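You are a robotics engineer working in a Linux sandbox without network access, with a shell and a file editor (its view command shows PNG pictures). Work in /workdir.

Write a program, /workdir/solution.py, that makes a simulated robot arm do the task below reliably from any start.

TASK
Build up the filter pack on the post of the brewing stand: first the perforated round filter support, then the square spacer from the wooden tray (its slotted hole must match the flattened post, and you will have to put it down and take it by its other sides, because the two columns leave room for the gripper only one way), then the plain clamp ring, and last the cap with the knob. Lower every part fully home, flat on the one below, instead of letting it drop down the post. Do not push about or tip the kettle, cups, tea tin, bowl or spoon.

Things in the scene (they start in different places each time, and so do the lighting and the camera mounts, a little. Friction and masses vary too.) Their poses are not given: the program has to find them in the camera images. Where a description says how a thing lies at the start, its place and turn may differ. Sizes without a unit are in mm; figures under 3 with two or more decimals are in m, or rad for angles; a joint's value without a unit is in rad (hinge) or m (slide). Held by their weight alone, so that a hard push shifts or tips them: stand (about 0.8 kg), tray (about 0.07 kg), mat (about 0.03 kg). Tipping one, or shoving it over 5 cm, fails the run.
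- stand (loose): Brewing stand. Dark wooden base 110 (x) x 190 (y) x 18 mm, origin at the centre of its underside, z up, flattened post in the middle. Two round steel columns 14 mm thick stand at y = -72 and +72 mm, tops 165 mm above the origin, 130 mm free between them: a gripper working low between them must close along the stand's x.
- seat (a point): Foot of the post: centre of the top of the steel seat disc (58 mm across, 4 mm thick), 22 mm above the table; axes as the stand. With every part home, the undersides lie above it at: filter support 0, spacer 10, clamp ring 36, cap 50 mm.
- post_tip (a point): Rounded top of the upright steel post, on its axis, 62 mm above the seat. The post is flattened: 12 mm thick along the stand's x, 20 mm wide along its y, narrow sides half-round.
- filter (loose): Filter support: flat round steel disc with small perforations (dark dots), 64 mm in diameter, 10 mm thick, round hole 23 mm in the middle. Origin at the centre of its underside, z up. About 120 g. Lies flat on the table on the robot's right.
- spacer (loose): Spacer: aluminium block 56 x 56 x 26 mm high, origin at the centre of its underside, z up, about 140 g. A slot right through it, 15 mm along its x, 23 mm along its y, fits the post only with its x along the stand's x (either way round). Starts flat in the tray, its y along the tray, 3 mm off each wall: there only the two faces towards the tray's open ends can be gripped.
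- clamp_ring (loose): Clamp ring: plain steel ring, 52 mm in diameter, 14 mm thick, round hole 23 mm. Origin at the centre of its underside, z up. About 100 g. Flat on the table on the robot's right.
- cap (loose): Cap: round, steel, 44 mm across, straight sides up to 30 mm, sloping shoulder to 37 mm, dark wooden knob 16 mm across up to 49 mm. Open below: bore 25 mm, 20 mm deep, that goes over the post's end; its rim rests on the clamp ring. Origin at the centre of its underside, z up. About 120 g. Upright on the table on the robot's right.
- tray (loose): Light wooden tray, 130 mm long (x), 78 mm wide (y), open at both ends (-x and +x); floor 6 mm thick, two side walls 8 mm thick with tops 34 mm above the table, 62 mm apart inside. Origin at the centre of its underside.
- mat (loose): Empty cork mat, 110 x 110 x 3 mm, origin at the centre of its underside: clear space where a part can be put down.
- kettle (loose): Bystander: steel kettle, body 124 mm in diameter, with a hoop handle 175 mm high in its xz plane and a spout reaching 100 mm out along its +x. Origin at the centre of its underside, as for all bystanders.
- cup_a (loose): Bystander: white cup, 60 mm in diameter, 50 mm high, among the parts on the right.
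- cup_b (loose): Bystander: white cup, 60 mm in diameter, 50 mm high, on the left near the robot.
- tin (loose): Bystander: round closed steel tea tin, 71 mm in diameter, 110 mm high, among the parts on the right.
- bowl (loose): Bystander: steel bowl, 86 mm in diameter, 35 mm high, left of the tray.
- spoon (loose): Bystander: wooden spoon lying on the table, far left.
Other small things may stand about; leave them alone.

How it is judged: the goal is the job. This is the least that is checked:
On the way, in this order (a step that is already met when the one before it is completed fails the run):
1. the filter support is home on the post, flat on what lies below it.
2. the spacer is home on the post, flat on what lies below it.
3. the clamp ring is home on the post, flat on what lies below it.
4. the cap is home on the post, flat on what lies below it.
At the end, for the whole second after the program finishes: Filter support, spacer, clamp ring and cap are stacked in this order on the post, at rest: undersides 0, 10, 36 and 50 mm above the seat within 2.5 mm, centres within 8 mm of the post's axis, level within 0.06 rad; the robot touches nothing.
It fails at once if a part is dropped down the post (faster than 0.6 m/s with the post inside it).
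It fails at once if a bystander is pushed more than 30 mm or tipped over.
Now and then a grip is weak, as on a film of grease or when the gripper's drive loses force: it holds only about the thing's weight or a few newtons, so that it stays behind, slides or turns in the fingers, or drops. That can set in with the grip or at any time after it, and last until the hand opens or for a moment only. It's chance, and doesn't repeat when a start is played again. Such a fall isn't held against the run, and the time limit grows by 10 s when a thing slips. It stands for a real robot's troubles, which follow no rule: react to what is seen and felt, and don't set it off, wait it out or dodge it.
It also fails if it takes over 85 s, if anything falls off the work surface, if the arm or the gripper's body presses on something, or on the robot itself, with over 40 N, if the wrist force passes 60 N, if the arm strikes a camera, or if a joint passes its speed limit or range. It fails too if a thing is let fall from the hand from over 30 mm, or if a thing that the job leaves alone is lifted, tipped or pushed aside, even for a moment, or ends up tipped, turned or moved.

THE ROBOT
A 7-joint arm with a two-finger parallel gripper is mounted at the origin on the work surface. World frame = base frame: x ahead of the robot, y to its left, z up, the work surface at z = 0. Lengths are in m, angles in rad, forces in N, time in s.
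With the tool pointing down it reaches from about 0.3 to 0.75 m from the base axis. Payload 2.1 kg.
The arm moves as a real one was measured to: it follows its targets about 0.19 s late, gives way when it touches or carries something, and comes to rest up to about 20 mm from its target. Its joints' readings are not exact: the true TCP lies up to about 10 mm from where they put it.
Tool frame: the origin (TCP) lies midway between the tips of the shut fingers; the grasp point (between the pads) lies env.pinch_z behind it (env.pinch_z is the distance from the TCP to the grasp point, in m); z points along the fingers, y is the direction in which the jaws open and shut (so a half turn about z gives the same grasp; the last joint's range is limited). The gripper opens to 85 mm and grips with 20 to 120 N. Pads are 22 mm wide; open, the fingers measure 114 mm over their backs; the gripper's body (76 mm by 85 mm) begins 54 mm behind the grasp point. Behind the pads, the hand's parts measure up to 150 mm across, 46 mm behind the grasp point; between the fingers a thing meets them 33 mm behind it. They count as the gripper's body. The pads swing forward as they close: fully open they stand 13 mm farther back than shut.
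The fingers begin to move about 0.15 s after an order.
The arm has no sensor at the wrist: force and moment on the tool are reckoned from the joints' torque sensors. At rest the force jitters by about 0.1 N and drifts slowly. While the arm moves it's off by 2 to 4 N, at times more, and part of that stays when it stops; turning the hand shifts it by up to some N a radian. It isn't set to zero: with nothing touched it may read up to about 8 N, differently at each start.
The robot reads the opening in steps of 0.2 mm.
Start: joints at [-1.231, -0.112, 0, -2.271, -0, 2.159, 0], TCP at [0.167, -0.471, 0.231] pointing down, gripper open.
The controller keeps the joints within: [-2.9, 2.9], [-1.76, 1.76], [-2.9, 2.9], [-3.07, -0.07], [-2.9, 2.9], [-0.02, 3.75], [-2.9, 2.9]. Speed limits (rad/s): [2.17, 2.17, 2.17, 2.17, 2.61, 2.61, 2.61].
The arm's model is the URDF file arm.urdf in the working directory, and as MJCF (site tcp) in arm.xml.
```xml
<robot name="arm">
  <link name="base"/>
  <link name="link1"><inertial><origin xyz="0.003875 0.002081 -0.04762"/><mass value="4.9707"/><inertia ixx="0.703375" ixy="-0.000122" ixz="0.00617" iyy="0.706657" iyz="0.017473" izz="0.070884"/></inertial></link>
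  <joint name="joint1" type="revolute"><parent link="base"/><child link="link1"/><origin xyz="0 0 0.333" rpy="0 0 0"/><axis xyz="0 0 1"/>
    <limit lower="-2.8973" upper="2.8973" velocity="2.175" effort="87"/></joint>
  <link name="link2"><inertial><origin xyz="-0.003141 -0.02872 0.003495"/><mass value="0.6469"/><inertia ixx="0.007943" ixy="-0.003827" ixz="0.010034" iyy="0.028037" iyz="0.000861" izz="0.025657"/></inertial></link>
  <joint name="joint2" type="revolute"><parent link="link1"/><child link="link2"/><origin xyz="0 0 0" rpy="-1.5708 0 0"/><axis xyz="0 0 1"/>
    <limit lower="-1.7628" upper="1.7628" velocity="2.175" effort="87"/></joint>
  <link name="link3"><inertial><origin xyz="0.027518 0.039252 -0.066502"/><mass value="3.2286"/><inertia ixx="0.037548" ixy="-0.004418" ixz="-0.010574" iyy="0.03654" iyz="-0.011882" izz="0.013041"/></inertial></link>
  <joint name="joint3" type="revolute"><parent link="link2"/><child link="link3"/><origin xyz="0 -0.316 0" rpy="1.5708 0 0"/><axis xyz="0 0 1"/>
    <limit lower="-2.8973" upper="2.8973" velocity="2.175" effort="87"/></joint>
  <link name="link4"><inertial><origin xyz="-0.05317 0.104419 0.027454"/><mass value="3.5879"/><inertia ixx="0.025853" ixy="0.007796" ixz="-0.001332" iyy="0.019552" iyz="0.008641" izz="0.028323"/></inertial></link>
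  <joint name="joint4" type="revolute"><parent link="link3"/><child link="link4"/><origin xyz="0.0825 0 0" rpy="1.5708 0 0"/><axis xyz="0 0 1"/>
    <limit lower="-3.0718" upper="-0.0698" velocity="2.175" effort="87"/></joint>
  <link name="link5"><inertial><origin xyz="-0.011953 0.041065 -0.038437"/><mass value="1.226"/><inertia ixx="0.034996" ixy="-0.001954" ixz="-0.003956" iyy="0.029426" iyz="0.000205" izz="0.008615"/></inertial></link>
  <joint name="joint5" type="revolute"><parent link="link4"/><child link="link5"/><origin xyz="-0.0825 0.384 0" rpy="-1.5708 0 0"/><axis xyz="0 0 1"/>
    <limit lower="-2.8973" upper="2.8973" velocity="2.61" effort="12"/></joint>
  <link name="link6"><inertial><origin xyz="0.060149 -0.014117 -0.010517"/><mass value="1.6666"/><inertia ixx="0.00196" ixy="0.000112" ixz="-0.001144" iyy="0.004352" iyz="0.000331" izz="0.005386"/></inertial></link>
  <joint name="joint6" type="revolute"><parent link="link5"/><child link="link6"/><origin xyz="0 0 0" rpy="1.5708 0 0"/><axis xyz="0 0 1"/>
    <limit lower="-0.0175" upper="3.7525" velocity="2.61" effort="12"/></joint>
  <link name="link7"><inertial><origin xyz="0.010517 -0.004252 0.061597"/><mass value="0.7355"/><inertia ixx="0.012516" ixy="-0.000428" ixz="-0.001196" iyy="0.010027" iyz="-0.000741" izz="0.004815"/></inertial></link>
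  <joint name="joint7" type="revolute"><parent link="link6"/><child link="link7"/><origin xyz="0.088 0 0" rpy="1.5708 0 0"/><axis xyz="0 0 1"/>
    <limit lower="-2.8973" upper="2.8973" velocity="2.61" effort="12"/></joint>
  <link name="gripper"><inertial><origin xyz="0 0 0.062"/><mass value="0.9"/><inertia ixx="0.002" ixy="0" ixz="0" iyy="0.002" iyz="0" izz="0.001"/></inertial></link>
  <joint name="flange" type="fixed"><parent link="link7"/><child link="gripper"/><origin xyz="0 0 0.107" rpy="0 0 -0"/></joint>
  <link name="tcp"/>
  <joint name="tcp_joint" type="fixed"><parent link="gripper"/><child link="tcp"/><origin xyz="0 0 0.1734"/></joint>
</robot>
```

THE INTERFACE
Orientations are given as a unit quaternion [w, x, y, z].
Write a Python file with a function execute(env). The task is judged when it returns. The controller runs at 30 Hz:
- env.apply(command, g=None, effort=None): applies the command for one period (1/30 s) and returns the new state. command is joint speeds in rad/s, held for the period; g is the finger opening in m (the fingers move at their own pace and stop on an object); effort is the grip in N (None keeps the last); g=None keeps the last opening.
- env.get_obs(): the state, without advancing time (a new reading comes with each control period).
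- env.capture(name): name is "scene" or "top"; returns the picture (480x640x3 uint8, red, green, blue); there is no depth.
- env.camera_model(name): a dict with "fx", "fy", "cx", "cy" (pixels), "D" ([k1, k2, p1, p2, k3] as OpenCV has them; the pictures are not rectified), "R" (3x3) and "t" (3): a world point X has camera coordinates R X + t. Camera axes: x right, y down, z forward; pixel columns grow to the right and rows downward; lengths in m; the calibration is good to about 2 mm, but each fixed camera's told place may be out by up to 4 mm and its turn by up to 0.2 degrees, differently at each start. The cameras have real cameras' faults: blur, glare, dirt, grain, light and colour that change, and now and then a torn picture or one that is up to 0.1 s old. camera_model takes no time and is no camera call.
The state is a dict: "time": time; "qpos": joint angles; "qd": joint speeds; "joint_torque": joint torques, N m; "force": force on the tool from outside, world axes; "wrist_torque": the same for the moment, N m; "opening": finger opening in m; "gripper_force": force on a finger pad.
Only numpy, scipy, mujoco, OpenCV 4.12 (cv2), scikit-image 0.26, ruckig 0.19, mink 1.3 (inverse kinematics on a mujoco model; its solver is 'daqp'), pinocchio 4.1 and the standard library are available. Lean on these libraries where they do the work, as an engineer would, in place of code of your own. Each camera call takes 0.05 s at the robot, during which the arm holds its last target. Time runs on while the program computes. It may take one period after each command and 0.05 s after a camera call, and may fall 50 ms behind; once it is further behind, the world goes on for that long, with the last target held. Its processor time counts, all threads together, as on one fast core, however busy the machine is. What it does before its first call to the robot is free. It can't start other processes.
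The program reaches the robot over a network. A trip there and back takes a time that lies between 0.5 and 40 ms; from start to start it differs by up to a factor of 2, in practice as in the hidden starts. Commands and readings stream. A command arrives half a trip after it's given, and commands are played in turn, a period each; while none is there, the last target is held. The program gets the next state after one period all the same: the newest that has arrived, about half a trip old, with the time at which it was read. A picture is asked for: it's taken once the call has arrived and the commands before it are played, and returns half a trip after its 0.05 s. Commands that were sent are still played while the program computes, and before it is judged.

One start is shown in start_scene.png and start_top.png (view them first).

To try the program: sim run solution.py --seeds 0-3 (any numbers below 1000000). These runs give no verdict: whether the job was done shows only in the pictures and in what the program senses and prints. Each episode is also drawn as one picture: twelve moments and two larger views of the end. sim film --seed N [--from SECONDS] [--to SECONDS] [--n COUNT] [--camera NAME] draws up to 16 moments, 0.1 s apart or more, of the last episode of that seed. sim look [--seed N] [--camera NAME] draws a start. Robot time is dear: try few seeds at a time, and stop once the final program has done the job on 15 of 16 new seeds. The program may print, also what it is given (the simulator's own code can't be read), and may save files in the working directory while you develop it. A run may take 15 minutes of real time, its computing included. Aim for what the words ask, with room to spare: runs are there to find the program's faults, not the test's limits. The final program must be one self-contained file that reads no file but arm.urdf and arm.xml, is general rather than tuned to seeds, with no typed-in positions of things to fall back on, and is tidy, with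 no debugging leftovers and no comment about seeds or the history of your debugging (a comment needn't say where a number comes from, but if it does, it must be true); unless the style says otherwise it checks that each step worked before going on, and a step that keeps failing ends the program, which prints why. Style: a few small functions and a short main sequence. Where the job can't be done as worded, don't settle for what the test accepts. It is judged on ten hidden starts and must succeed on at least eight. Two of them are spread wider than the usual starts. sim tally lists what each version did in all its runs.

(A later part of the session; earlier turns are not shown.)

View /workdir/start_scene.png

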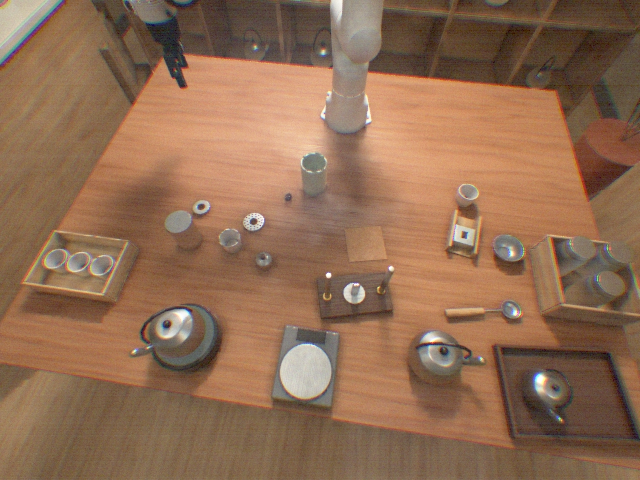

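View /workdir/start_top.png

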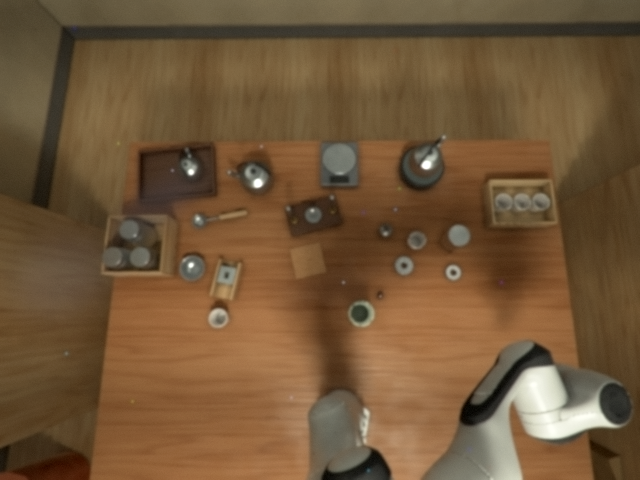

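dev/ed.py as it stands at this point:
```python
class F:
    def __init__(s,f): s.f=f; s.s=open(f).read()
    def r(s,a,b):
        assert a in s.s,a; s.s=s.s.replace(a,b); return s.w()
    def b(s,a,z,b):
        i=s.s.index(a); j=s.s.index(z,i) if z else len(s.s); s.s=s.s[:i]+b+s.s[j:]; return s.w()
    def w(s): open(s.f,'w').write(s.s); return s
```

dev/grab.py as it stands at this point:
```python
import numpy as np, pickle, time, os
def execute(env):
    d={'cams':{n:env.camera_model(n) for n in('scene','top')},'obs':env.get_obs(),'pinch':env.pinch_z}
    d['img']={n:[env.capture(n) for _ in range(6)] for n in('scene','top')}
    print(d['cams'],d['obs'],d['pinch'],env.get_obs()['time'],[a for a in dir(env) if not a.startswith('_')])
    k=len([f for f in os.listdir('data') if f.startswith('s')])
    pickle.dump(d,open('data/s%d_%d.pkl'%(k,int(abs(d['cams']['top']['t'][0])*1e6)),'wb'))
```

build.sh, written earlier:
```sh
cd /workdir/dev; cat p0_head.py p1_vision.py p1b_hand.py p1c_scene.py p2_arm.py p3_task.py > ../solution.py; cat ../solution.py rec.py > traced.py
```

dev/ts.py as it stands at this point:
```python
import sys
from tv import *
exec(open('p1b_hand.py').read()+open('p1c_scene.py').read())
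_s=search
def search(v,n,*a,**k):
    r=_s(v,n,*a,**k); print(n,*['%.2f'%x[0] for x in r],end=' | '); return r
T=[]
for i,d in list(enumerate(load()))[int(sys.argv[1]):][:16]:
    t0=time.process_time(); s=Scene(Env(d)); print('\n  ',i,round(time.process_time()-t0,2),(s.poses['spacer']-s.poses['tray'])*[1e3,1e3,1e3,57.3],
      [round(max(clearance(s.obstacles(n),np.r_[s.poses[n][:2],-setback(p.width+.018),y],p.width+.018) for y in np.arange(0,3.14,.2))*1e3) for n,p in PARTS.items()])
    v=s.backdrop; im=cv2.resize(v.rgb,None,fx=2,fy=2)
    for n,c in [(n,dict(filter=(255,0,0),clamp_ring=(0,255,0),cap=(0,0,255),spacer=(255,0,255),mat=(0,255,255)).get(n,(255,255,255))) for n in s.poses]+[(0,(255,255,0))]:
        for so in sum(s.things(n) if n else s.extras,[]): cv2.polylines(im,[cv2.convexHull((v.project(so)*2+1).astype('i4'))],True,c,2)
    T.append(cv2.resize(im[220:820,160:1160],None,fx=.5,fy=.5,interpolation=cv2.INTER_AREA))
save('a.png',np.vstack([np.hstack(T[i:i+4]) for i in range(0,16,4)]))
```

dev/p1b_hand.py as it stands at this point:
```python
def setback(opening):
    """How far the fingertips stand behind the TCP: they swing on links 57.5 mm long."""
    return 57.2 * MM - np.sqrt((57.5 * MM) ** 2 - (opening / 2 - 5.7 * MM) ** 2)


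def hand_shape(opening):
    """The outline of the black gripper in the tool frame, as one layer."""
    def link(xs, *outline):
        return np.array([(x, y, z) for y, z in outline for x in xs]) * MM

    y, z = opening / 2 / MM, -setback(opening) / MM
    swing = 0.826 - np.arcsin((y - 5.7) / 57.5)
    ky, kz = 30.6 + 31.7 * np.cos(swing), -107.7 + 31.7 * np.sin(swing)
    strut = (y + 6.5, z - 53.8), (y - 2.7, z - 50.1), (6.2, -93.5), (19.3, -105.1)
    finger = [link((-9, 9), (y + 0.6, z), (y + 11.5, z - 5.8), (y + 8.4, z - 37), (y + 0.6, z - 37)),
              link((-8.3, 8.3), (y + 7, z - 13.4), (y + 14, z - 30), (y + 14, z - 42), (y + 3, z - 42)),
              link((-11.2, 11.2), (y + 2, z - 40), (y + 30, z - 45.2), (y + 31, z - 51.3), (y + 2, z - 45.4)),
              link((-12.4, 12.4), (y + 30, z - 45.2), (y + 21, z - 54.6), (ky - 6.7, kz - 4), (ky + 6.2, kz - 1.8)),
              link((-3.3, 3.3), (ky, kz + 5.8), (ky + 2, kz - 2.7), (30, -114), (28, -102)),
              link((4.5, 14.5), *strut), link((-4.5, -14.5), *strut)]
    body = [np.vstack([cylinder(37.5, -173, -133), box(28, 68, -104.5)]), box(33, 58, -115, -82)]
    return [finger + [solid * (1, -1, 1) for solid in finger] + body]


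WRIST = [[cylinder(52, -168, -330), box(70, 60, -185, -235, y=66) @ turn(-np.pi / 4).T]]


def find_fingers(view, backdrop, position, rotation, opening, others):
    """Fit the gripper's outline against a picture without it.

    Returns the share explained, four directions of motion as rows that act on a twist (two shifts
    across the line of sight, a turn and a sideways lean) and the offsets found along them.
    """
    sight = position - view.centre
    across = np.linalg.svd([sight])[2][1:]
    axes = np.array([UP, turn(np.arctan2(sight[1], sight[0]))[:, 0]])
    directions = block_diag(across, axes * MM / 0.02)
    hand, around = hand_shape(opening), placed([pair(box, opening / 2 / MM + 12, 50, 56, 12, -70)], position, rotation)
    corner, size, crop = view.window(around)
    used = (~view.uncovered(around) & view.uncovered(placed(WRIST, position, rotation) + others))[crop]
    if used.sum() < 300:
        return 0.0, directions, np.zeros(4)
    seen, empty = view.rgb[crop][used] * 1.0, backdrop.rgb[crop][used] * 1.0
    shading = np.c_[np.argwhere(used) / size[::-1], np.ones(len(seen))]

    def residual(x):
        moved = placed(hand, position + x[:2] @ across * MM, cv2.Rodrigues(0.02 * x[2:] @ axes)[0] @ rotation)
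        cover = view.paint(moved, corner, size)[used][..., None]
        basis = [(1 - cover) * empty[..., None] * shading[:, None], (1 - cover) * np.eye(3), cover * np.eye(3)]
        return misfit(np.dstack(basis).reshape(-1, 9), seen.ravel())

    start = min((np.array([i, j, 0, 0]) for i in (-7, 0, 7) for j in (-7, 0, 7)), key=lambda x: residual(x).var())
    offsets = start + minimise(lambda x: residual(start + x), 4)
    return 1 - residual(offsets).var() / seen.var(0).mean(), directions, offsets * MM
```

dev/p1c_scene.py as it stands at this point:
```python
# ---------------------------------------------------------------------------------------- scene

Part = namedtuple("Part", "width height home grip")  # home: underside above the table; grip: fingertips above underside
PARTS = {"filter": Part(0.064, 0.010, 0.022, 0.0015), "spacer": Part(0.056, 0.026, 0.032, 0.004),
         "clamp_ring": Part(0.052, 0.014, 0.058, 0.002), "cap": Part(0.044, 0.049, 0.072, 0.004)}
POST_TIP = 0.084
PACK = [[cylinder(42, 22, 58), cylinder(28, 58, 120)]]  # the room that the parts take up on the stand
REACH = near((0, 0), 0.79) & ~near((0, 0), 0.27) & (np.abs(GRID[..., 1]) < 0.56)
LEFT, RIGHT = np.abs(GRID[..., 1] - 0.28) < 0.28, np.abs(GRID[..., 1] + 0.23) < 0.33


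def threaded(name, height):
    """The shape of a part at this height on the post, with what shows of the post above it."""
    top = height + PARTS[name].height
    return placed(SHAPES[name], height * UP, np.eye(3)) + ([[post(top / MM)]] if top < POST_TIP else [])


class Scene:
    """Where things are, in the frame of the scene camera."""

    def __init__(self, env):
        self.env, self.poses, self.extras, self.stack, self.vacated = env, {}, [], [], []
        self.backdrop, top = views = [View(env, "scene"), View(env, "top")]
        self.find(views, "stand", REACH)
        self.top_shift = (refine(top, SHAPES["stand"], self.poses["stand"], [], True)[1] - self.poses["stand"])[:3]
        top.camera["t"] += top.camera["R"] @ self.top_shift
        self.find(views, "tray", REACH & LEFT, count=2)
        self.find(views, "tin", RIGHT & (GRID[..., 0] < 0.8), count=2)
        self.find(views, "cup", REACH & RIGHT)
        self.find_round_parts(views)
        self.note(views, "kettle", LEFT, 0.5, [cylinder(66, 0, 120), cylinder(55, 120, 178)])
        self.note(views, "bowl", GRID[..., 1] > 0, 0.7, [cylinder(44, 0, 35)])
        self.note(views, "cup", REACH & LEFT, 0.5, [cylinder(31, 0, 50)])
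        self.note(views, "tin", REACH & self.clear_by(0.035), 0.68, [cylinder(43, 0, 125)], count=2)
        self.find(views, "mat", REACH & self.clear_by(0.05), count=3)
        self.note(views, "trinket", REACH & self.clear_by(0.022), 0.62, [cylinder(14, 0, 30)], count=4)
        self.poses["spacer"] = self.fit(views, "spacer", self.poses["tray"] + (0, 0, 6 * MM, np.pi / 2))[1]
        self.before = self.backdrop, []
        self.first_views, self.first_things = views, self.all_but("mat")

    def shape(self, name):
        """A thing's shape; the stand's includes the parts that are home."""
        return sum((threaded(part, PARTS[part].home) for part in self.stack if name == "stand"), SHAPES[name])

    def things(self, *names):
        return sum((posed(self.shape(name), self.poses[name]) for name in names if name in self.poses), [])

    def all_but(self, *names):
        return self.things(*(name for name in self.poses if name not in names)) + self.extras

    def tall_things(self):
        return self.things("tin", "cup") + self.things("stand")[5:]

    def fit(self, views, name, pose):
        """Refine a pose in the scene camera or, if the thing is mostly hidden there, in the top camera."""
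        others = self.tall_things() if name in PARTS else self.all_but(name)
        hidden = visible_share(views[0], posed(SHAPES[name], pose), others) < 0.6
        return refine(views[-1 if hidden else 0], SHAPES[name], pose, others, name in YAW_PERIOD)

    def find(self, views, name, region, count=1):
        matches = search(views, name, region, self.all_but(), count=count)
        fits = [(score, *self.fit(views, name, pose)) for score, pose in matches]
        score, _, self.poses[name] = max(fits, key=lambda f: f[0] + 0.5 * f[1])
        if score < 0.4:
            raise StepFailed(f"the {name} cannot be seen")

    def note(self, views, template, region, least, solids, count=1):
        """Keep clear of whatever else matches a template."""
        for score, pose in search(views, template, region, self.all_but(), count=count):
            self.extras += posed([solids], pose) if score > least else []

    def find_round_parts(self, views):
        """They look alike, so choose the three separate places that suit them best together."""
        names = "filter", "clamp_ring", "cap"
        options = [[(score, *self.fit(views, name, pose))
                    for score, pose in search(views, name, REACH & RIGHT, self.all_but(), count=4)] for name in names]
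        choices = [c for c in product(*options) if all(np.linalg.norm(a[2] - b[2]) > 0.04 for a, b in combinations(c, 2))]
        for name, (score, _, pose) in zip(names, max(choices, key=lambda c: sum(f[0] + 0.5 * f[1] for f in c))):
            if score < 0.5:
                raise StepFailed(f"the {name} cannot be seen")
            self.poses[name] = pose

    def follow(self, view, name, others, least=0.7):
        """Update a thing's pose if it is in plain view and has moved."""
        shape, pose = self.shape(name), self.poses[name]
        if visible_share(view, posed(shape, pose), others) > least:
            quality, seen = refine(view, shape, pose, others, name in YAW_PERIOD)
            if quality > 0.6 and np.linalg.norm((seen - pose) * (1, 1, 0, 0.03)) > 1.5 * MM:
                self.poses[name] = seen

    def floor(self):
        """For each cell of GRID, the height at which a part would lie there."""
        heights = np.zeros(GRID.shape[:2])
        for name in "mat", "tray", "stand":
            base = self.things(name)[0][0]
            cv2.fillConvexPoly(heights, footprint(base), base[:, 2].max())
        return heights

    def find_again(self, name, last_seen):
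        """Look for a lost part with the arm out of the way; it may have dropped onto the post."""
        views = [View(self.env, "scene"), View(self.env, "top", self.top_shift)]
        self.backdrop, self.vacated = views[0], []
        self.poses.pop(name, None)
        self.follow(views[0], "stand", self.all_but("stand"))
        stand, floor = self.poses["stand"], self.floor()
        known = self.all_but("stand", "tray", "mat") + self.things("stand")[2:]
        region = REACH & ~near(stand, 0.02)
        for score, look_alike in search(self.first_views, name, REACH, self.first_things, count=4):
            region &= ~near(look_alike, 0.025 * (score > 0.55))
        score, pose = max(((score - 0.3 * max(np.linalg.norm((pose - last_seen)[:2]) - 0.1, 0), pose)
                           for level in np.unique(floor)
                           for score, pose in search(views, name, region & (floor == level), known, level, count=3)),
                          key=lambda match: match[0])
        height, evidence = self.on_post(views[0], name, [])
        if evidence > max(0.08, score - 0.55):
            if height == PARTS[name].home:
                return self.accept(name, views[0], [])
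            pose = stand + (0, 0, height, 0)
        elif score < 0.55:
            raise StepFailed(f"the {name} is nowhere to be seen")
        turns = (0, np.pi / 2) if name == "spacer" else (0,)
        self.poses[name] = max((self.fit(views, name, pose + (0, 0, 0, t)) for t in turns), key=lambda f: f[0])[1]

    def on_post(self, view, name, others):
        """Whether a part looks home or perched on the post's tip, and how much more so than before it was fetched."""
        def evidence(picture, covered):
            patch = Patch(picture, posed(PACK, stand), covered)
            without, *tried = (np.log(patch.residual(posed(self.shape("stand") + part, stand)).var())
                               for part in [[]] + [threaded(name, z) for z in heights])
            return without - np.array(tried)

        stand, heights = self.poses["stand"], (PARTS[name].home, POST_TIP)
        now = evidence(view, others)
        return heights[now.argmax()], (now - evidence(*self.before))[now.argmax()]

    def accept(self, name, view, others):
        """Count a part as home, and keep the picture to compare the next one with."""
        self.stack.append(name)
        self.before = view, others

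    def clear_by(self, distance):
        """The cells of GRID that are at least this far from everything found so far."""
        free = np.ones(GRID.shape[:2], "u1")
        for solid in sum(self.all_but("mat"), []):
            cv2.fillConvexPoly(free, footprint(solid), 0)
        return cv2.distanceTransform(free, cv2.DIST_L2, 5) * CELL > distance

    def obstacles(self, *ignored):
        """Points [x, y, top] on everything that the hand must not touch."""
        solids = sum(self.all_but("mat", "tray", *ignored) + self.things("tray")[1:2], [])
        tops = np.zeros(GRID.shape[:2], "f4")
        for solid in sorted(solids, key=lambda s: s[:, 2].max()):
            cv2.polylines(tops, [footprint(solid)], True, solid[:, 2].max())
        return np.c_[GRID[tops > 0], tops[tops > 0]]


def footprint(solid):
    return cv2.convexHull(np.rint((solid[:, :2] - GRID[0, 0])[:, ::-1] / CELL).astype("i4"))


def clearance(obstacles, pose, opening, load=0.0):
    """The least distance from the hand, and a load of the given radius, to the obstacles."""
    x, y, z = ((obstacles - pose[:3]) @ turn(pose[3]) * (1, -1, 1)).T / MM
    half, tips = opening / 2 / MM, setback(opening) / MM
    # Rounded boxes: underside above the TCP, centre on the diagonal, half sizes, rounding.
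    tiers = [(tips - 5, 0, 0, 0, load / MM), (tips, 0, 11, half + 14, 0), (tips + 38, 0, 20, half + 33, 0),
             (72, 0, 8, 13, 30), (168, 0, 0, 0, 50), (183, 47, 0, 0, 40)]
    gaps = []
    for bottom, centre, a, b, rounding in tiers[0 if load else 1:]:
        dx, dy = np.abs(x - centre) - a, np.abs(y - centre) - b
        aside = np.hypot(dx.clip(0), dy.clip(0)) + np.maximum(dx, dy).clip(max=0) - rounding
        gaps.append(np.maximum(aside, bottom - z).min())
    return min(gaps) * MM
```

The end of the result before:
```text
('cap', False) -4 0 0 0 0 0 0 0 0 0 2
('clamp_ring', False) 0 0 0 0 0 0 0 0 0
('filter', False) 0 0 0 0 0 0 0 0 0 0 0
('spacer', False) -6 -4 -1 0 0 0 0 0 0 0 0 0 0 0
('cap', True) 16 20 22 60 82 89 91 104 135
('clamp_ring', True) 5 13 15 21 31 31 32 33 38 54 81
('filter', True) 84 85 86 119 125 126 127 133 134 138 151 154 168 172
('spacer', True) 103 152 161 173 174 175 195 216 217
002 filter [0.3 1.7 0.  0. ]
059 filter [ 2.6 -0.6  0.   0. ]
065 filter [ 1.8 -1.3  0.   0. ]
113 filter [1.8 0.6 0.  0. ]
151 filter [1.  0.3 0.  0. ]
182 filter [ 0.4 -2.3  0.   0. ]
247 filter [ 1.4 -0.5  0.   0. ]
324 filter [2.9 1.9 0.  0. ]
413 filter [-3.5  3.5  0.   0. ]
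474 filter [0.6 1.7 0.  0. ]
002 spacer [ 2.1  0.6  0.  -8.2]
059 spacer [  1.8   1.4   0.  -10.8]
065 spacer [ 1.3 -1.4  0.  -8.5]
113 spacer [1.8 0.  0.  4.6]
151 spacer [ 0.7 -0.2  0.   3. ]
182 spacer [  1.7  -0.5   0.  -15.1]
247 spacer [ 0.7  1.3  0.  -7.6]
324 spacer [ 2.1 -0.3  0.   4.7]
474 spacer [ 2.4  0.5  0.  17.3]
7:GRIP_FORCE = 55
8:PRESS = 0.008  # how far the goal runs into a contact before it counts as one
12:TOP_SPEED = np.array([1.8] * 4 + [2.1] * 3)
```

```bash
cd /workdir/dev; python - <<'E'
from ed import F
F('p1b_hand.py').r("return [finger + [solid * (1, -1, 1) for solid in finger] + body]","return [[solid - 2 * MM * UP for solid in finger + [solid * (1, -1, 1) for solid in finger] + body]]")
F('p2_arm.py').r("-2.2, -0.7, 1.1","-1.1, -0.5, 1.1")
F('p1c_scene.py').r("clear_by(0.035)","clear_by(0.065)")
F('grab.py').r("range(6)","range(3)")
F('ts.py').r("for y in np.arange(0,3.14,.2)","for y in s.poses['spacer'][3]+np.arange(0,6.28,np.pi/16)")
E
sh build.sh; cd ..; sim run dev/grab.py --seeds 100-131 | grep -c ran; cd dev; python ts.py 16 | sed 's/| filter/\n  filter/'; cp a.png b.png; python ts.py 32| sed 's/| filter/\n  filter/'
```

View /workdir/dev/b.png

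View /workdir/dev/a.png

```text
32
stand 0.78 | tray 0.80 0.62 | tin 0.87 0.82 | cup 0.80 
  filter 0.91 0.88 0.64 0.58 | clamp_ring 0.82 0.75 0.70 0.54 | cap 0.90 0.70 0.49 0.47 | kettle 0.79 | bowl 0.97 | cup 0.79 | tin 0.82 0.38 | mat 0.82 0.52 0.40 | trinket 0.82 0.55 0.50 0.46 | 
   16 1.58 [ 0.1  0.3  6.  89.9] [21, 3, 33, 60]
stand 0.68 | tray 0.76 0.59 | tin 0.92 0.81 | cup 0.92 
  filter 0.94 0.82 0.57 0.53 | clamp_ring 0.92 0.79 0.69 0.45 | cap 0.90 0.69 0.48 0.45 | kettle 0.82 | bowl 0.95 | cup 0.78 | tin 0.81 0.32 | mat 0.88 0.45 0.45 | trinket 0.78 0.55 0.47 0.40 | 
   17 1.61 [ 0.1  0.3  6.  90.6] [17, 8, 35, 30]
stand 0.71 | tray 0.74 0.54 | tin 0.94 0.75 | cup 0.86 
  filter 0.93 0.85 0.61 0.52 | clamp_ring 0.92 0.80 0.72 0.44 | cap 0.85 0.70 0.51 0.47 | kettle 0.78 | bowl 0.90 | cup 0.67 | tin 0.75 0.42 | mat 0.79 0.40 0.37 | trinket 0.74 0.57 0.47 0.43 | 
   18 1.65 [ 0.1  0.1  6.  90. ] [30, 10, 46, 38]
stand 0.69 | tray 0.78 0.68 | tin 0.92 0.84 | cup 0.82 
  filter 0.89 0.70 0.59 0.49 | clamp_ring 0.78 0.72 0.61 0.50 | cap 0.82 0.57 0.51 0.44 | kettle 0.82 | bowl 0.96 | cup 0.83 | tin 0.84 0.31 | mat 0.91 0.48 0.46 | trinket 0.82 0.48 0.44 0.39 | 
   19 1.59 [ 0.6  0.5  6.  90.4] [85, 8, 32, 24]
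stand 0.68 | tray 0.72 0.60 | tin 0.91 0.49 | cup 0.77 
  filter 0.92 0.86 0.53 0.45 | clamp_ring 0.93 0.80 0.54 0.50 | cap 0.81 0.68 0.49 0.46 | kettle 0.77 | bowl 0.88 | cup 0.76 | tin 0.40 0.35 | mat 0.80 0.45 0.42 | trinket 0.77 0.52 0.51 0.51 | 
   20 1.66 [-0.5  0.2  6.  88.5] [13, 9, 34, 22]
stand 0.69 | tray 0.83 0.67 | tin 0.90 0.81 | cup 0.78 
  filter 0.94 0.86 0.55 0.51 | clamp_ring 0.91 0.80 0.65 0.46 | cap 0.87 0.68 0.52 0.42 | kettle 0.81 | bowl 0.97 | cup 0.86 | tin 0.81 0.65 | mat 0.89 0.46 0.45 | trinket 0.49 0.48 0.46 0.45 | 
   21 1.53 [ 0.6  0.3  6.  89.9] [67, 9, 18, 9]
stand 0.75 | tray 0.71 0.56 | tin 0.83 0.53 | cup 0.76 
  filter 0.95 0.84 0.60 0.42 | clamp_ring 0.92 0.82 0.68 0.38 | cap 0.90 0.68 0.51 0.42 | kettle 0.84 | bowl 0.95 | cup 0.75 | tin 0.44 0.31 | mat 0.88 0.44 0.43 | trinket 0.87 0.57 0.57 0.51 | 
   22 1.6 [ 0.5 -0.2  6.  90.3] [33, 9, 23, 45]
stand 0.67 | tray 0.77 0.64 | tin 0.96 0.79 | cup 0.86 
  filter 0.93 0.85 0.58 0.55 | clamp_ring 0.93 0.78 0.67 0.49 | cap 0.92 0.69 0.50 0.44 | kettle 0.81 | bowl 0.96 | cup 0.81 | tin 0.79 0.49 | mat 0.89 0.46 0.45 | trinket 0.84 0.58 0.48 0.47 | 
   23 1.65 [-0.9 -0.9  6.  88.5] [55, 8, 28, 45]
stand 0.68 | tray 0.87 0.68 | tin 0.94 0.43 | cup 0.85 
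  filter 0.94 0.84 0.60 0.58 | clamp_ring 0.91 0.80 0.70 0.59 | cap 0.91 0.68 0.61 0.50 | kettle 0.78 | bowl 0.96 | cup 0.84 | tin 0.38 0.34 | mat 0.93 0.48 0.46 | trinket 0.56 0.51 0.49 0.46 | 
   24 1.71 [-0.5 -0.5  6.  90.2] [102, 10, 27, 91]
stand 0.62 | tray 0.82 0.71 | tin 0.92 0.51 | cup 0.67 
  filter 0.92 0.85 0.43 0.32 | clamp_ring 0.90 0.78 0.58 0.35 | cap 0.81 0.69 0.52 0.43 | kettle 0.78 | bowl 0.93 | cup 0.90 | tin 0.56 0.39 | mat 0.92 0.55 0.46 | trinket 0.47 0.46 0.43 0.40 | 
   25 1.73 [ 0.4  0.2  6.  90.2] [58, 8, 92, 26]
stand 0.71 | tray 0.78 0.69 | tin 0.88 0.78 | cup 0.76 
  filter 0.93 0.83 0.56 0.55 | clamp_ring 0.91 0.81 0.67 0.47 | cap 0.82 0.66 0.50 0.43 | kettle 0.81 | bowl 0.96 | cup 0.81 | tin 0.78 0.70 | mat 0.84 0.56 0.46 | trinket 0.80 0.52 0.50 0.49 | 
   26 1.72 [-1.2 -0.8  6.  89.5] [48, 9, 43, 16]
stand 0.64 | tray 0.75 0.67 | tin 0.85 0.83 | cup 0.76 
  filter 0.89 0.78 0.56 0.53 | clamp_ring 0.85 0.78 0.66 0.50 | cap 0.83 0.62 0.61 0.44 | kettle 0.81 | bowl 0.96 | cup 0.83 | tin 0.83 0.44 | mat 0.39 0.37 0.35 | stand 0.74 | tray 0.77 0.50 | tin 0.91 0.75 | cup 0.79 
  filter 0.91 0.81 0.51 0.36 | clamp_ring 0.89 0.81 0.64 0.35 | cap 0.86 0.70 0.53 0.40 | kettle 0.77 | bowl 0.91 | cup 0.70 | tin 0.46 0.42 | mat 0.81 0.45 0.43 | trinket 0.44 0.37 0.37 0.36 | 
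   32 1.62 [-0.8 -0.4  6.  89.6] [45, 9, 119, 41]
stand 0.66 | tray 0.77 0.65 | tin 0.87 0.54 | cup 0.76 
  filter 0.94 0.86 0.46 0.39 | clamp_ring 0.93 0.80 0.60 0.42 | cap 0.81 0.70 0.53 0.51 | kettle 0.82 | bowl 0.92 | cup 0.77 | tin 0.36 0.31 | mat 0.84 0.40 0.38 | trinket 0.87 0.53 0.50 0.49 | 
   33 1.67 [ 0.1  0.4  6.  90.1] [199, 10, 39, 23]
stand 0.70 | tray 0.59 0.49 | tin 0.92 0.75 | cup 0.76 
  filter 0.92 0.78 0.57 0.52 | clamp_ring 0.90 0.82 0.69 0.50 | cap 0.86 0.65 0.63 0.46 | kettle 0.77 | bowl 0.82 | cup 0.63 | tin 0.75 0.61 | mat 0.81 0.48 0.47 | trinket 0.62 0.55 0.52 0.50 | 
   34 1.7 [-2.8 -0.3  6.  90.1] [30, 9, 60, 44]
stand 0.70 | tray 0.79 0.69 | tin 0.94 0.83 | cup 0.88 
  filter 0.94 0.87 0.60 0.58 | clamp_ring 0.92 0.78 0.67 0.48 | cap 0.88 0.68 0.51 0.44 | kettle 0.79 | bowl 0.96 | cup 0.87 | tin 0.83 0.58 | mat 0.88 0.46 0.44 | trinket 0.84 0.50 0.43 0.41 | 
   35 1.66 [ 0.5 -0.8  6.  90.6] [43, 9, 35, 63]
stand 0.59 | tray 0.75 0.67 | tin 0.87 0.47 | cup 0.77 
  filter 0.95 0.79 0.61 0.44 | clamp_ring 0.88 0.82 0.71 0.41 | cap 0.90 0.69 0.53 0.45 | kettle 0.84 | bowl 0.92 | cup 0.79 | tin 0.36 0.34 | mat 0.76 0.47 0.46 | trinket 0.59 0.55 0.52 0.50 | 
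   36 1.69 [-0.8 -0.1  6.  89.8] [30, 11, 59, 55]
stand 0.64 | tray 0.84 0.69 | tin 0.93 0.79 | cup 0.84 
  filter 0.89 0.76 0.52 0.50 | clamp_ring 0.80 0.74 0.65 0.46 | cap 0.89 0.69 0.50 0.46 | kettle 0.80 | bowl 0.96 | cup 0.89 | tin 0.79 0.39 | mat 0.64 0.48 0.41 | trinket 0.80 0.48 0.48 0.46 | 
   37 1.7 [ 0.8 -1.   6.  88.8] [32, 7, 28, 28]
stand 0.73 | tray 0.74 0.64 | tin 0.89 0.76 | cup 0.81 
  filter 0.91 0.85 0.65 0.42 | clamp_ring 0.89 0.80 0.74 0.41 | cap 0.85 0.67 0.54 0.45 | kettle 0.76 | bowl 0.93 | cup 0.78 | tin 0.38 0.37 | mat 0.88 0.47 0.45 | trinket 0.53 0.53 0.53 0.48 | 
   38 1.62 [ 0.9  1.2  6.  89.4] [37, 9, 37, 31]
stand 0.74 | tray 0.80 0.65 | tin 0.90 0.50 | cup 0.80 
  filter 0.94 0.84 0.60 0.41 | clamp_ring 0.91 0.82 0.71 0.37 | cap 0.89 0.68 0.52 0.47 | kettle 0.80 | bowl 0.93 | cup 0.80 | tin 0.50 0.37 | mat 0.76 0.47 0.38 | trinket 0.80 0.57 0.57 0.51 | 
   39 1.61 [ 0.3  0.3  6.  89.4] [23, 8, 66, 63]
stand 0.79 | tray 0.84 0.65 | tin 0.88 0.80 | cup 0.72 
  filter 0.89 0.86 0.67 0.57 | clamp_ring 0.90 0.75 0.73 0.45 | cap 0.83 0.68 0.50 0.41 | kettle 0.79 | bowl 0.96 | cup 0.81 | tin 0.80 0.33 | mat 0.76 0.50 0.39 | trinket 0.46 0.45 0.45 0.44 | 
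   40 1.67 [ 0.1  0.8  6.  88.7] [25, 10, 15, 73]
stand 0.63 | tray 0.78 0.68 | tin 0.91 0.48 | cup 0.78 
  filter 0.93 0.85 0.60 0.37 | clamp_ring 0.87 0.79 0.70 0.39 | cap 0.91 0.72 0.50 0.45 | kettle 0.84 | bowl 0.96 | cup 0.80 | tin 0.29 0.29 | mat 0.78 0.49 0.43 | trinket 0.57 0.53 0.50 0.46 | 
   41 1.77 [ 0.1 -0.5  6.  89.1] [10, 9, 37, 10]
stand 0.67 | tray 0.73 0.52 | tin 0.89 0.45 | cup 0.82 
  filter 0.91 0.85 0.62 0.49 | clamp_ring 0.91 0.78 0.70 0.45 | cap 0.91 0.70 0.59 0.53 | kettle 0.76 | bowl 0.86 | cup 0.68 | tin 0.40 0.37 | mat 0.69 0.59 0.46 | trinket 0.69 0.48 0.41 0.37 | 
   42 1.84 [-0.4 -1.3  6.  88.6] [30, 8, 46, 52]
stand 0.69 | tray 0.83 0.67 | tin 0.89 0.76 | cup 0.73 
  filter 0.91 0.85 0.71 0.53 | clamp_ring 0.90 0.78 0.77 0.47 | cap 0.87 0.68 0.54 0.48 | kettle 0.74 | bowl 0.96 | cup 0.82 | tin 0.33 0.30 | mat 0.77 0.47 0.47 | trinket 0.59 0.48 0.44 0.43 | 
   43 1.95 [-0.3  0.1  6.  89.3] [10, 8, 25, 57]
stand 0.59 | tray 0.77 0.62 | tin 0.87 0.51 | cup 0.78 
  filter 0.77 0.76 0.64 0.34 | clamp_ring 0.74 0.71 0.62 0.33 | cap 0.79 0.64 0.41 0.40 | kettle 0.81 | bowl 0.91 | cup 0.82 | tin 0.39 0.34 | mat 0.60 0.43 0.34 | trinket 0.50 0.42 0.39 0.38 | 
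   44 1.83 [-0.1  0.1  6.  90.1] [55, 9, 73, 40]
stand 0.74 | tray 0.88 0.68 | tin 0.95 0.49 | cup 0.86 
  filter 0.91 0.88 0.61 0.43 | clamp_ring 0.89 0.75 0.74 0.40 | cap 0.91 0.69 0.49 0.48 | kettle 0.81 | bowl 0.96 | cup 0.87 | tin 0.41 0.36 | mat 0.84 0.42 0.41 | trinket 0.46 0.46 0.44 0.44 | 
   45 1.85 [ 0.8 -0.5  6.  90.5] [30, 8, 101, 31]
stand 0.66 | tray 0.81 0.73 | tin 0.95 0.83 | cup 0.82 
  filter 0.91 0.83 0.59 0.59 | clamp_ring 0.89 0.75 0.71 0.52 | cap 0.91 0.69 0.52 0.44 | kettle 0.82 | bowl 0.96 | cup 0.85 | tin 0.83 0.37 | mat 0.91 0.50 0.47 | trinket 0.81 0.53 0.49 0.46 | 
   46 1.66 [ 1.1 -0.1  6.  92.4] [44, 7, 28, 27]
stand 0.67 | tray 0.77 0.51 | tin 0.92 0.78 | cup 0.81 
  filter 0.93 0.87 0.67 0.55 | clamp_ring 0.92 0.79 0.74 0.48 | cap 0.88 0.69 0.65 0.53 | kettle 0.81 | bowl 0.88 | cup 0.66 | tin 0.78 0.48 | mat 0.85 0.54 0.43 | trinket 0.70 0.68 0.59 0.58 | 
   47 1.74 [ 0.3  0.   6.  90.4] [62, 9, 23, 47]
Traceback (most recent call last):
  File "/workdir/dev/ts.py", line 9, in <module>
    t0=time.process_time(); s=Scene(Env(d)); print('\n  ',i,round(time.process_time()-t0,2),(s.poses['spacer']-s.poses['tray'])*[1e3,1e3,1e3,57.3],
                              ~~~~~^^^^^^^^
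  File "<string>", line 91, in __init__
  File "<string>", line 121, in find
tv.StepFailed: the mat cannot be seen
```

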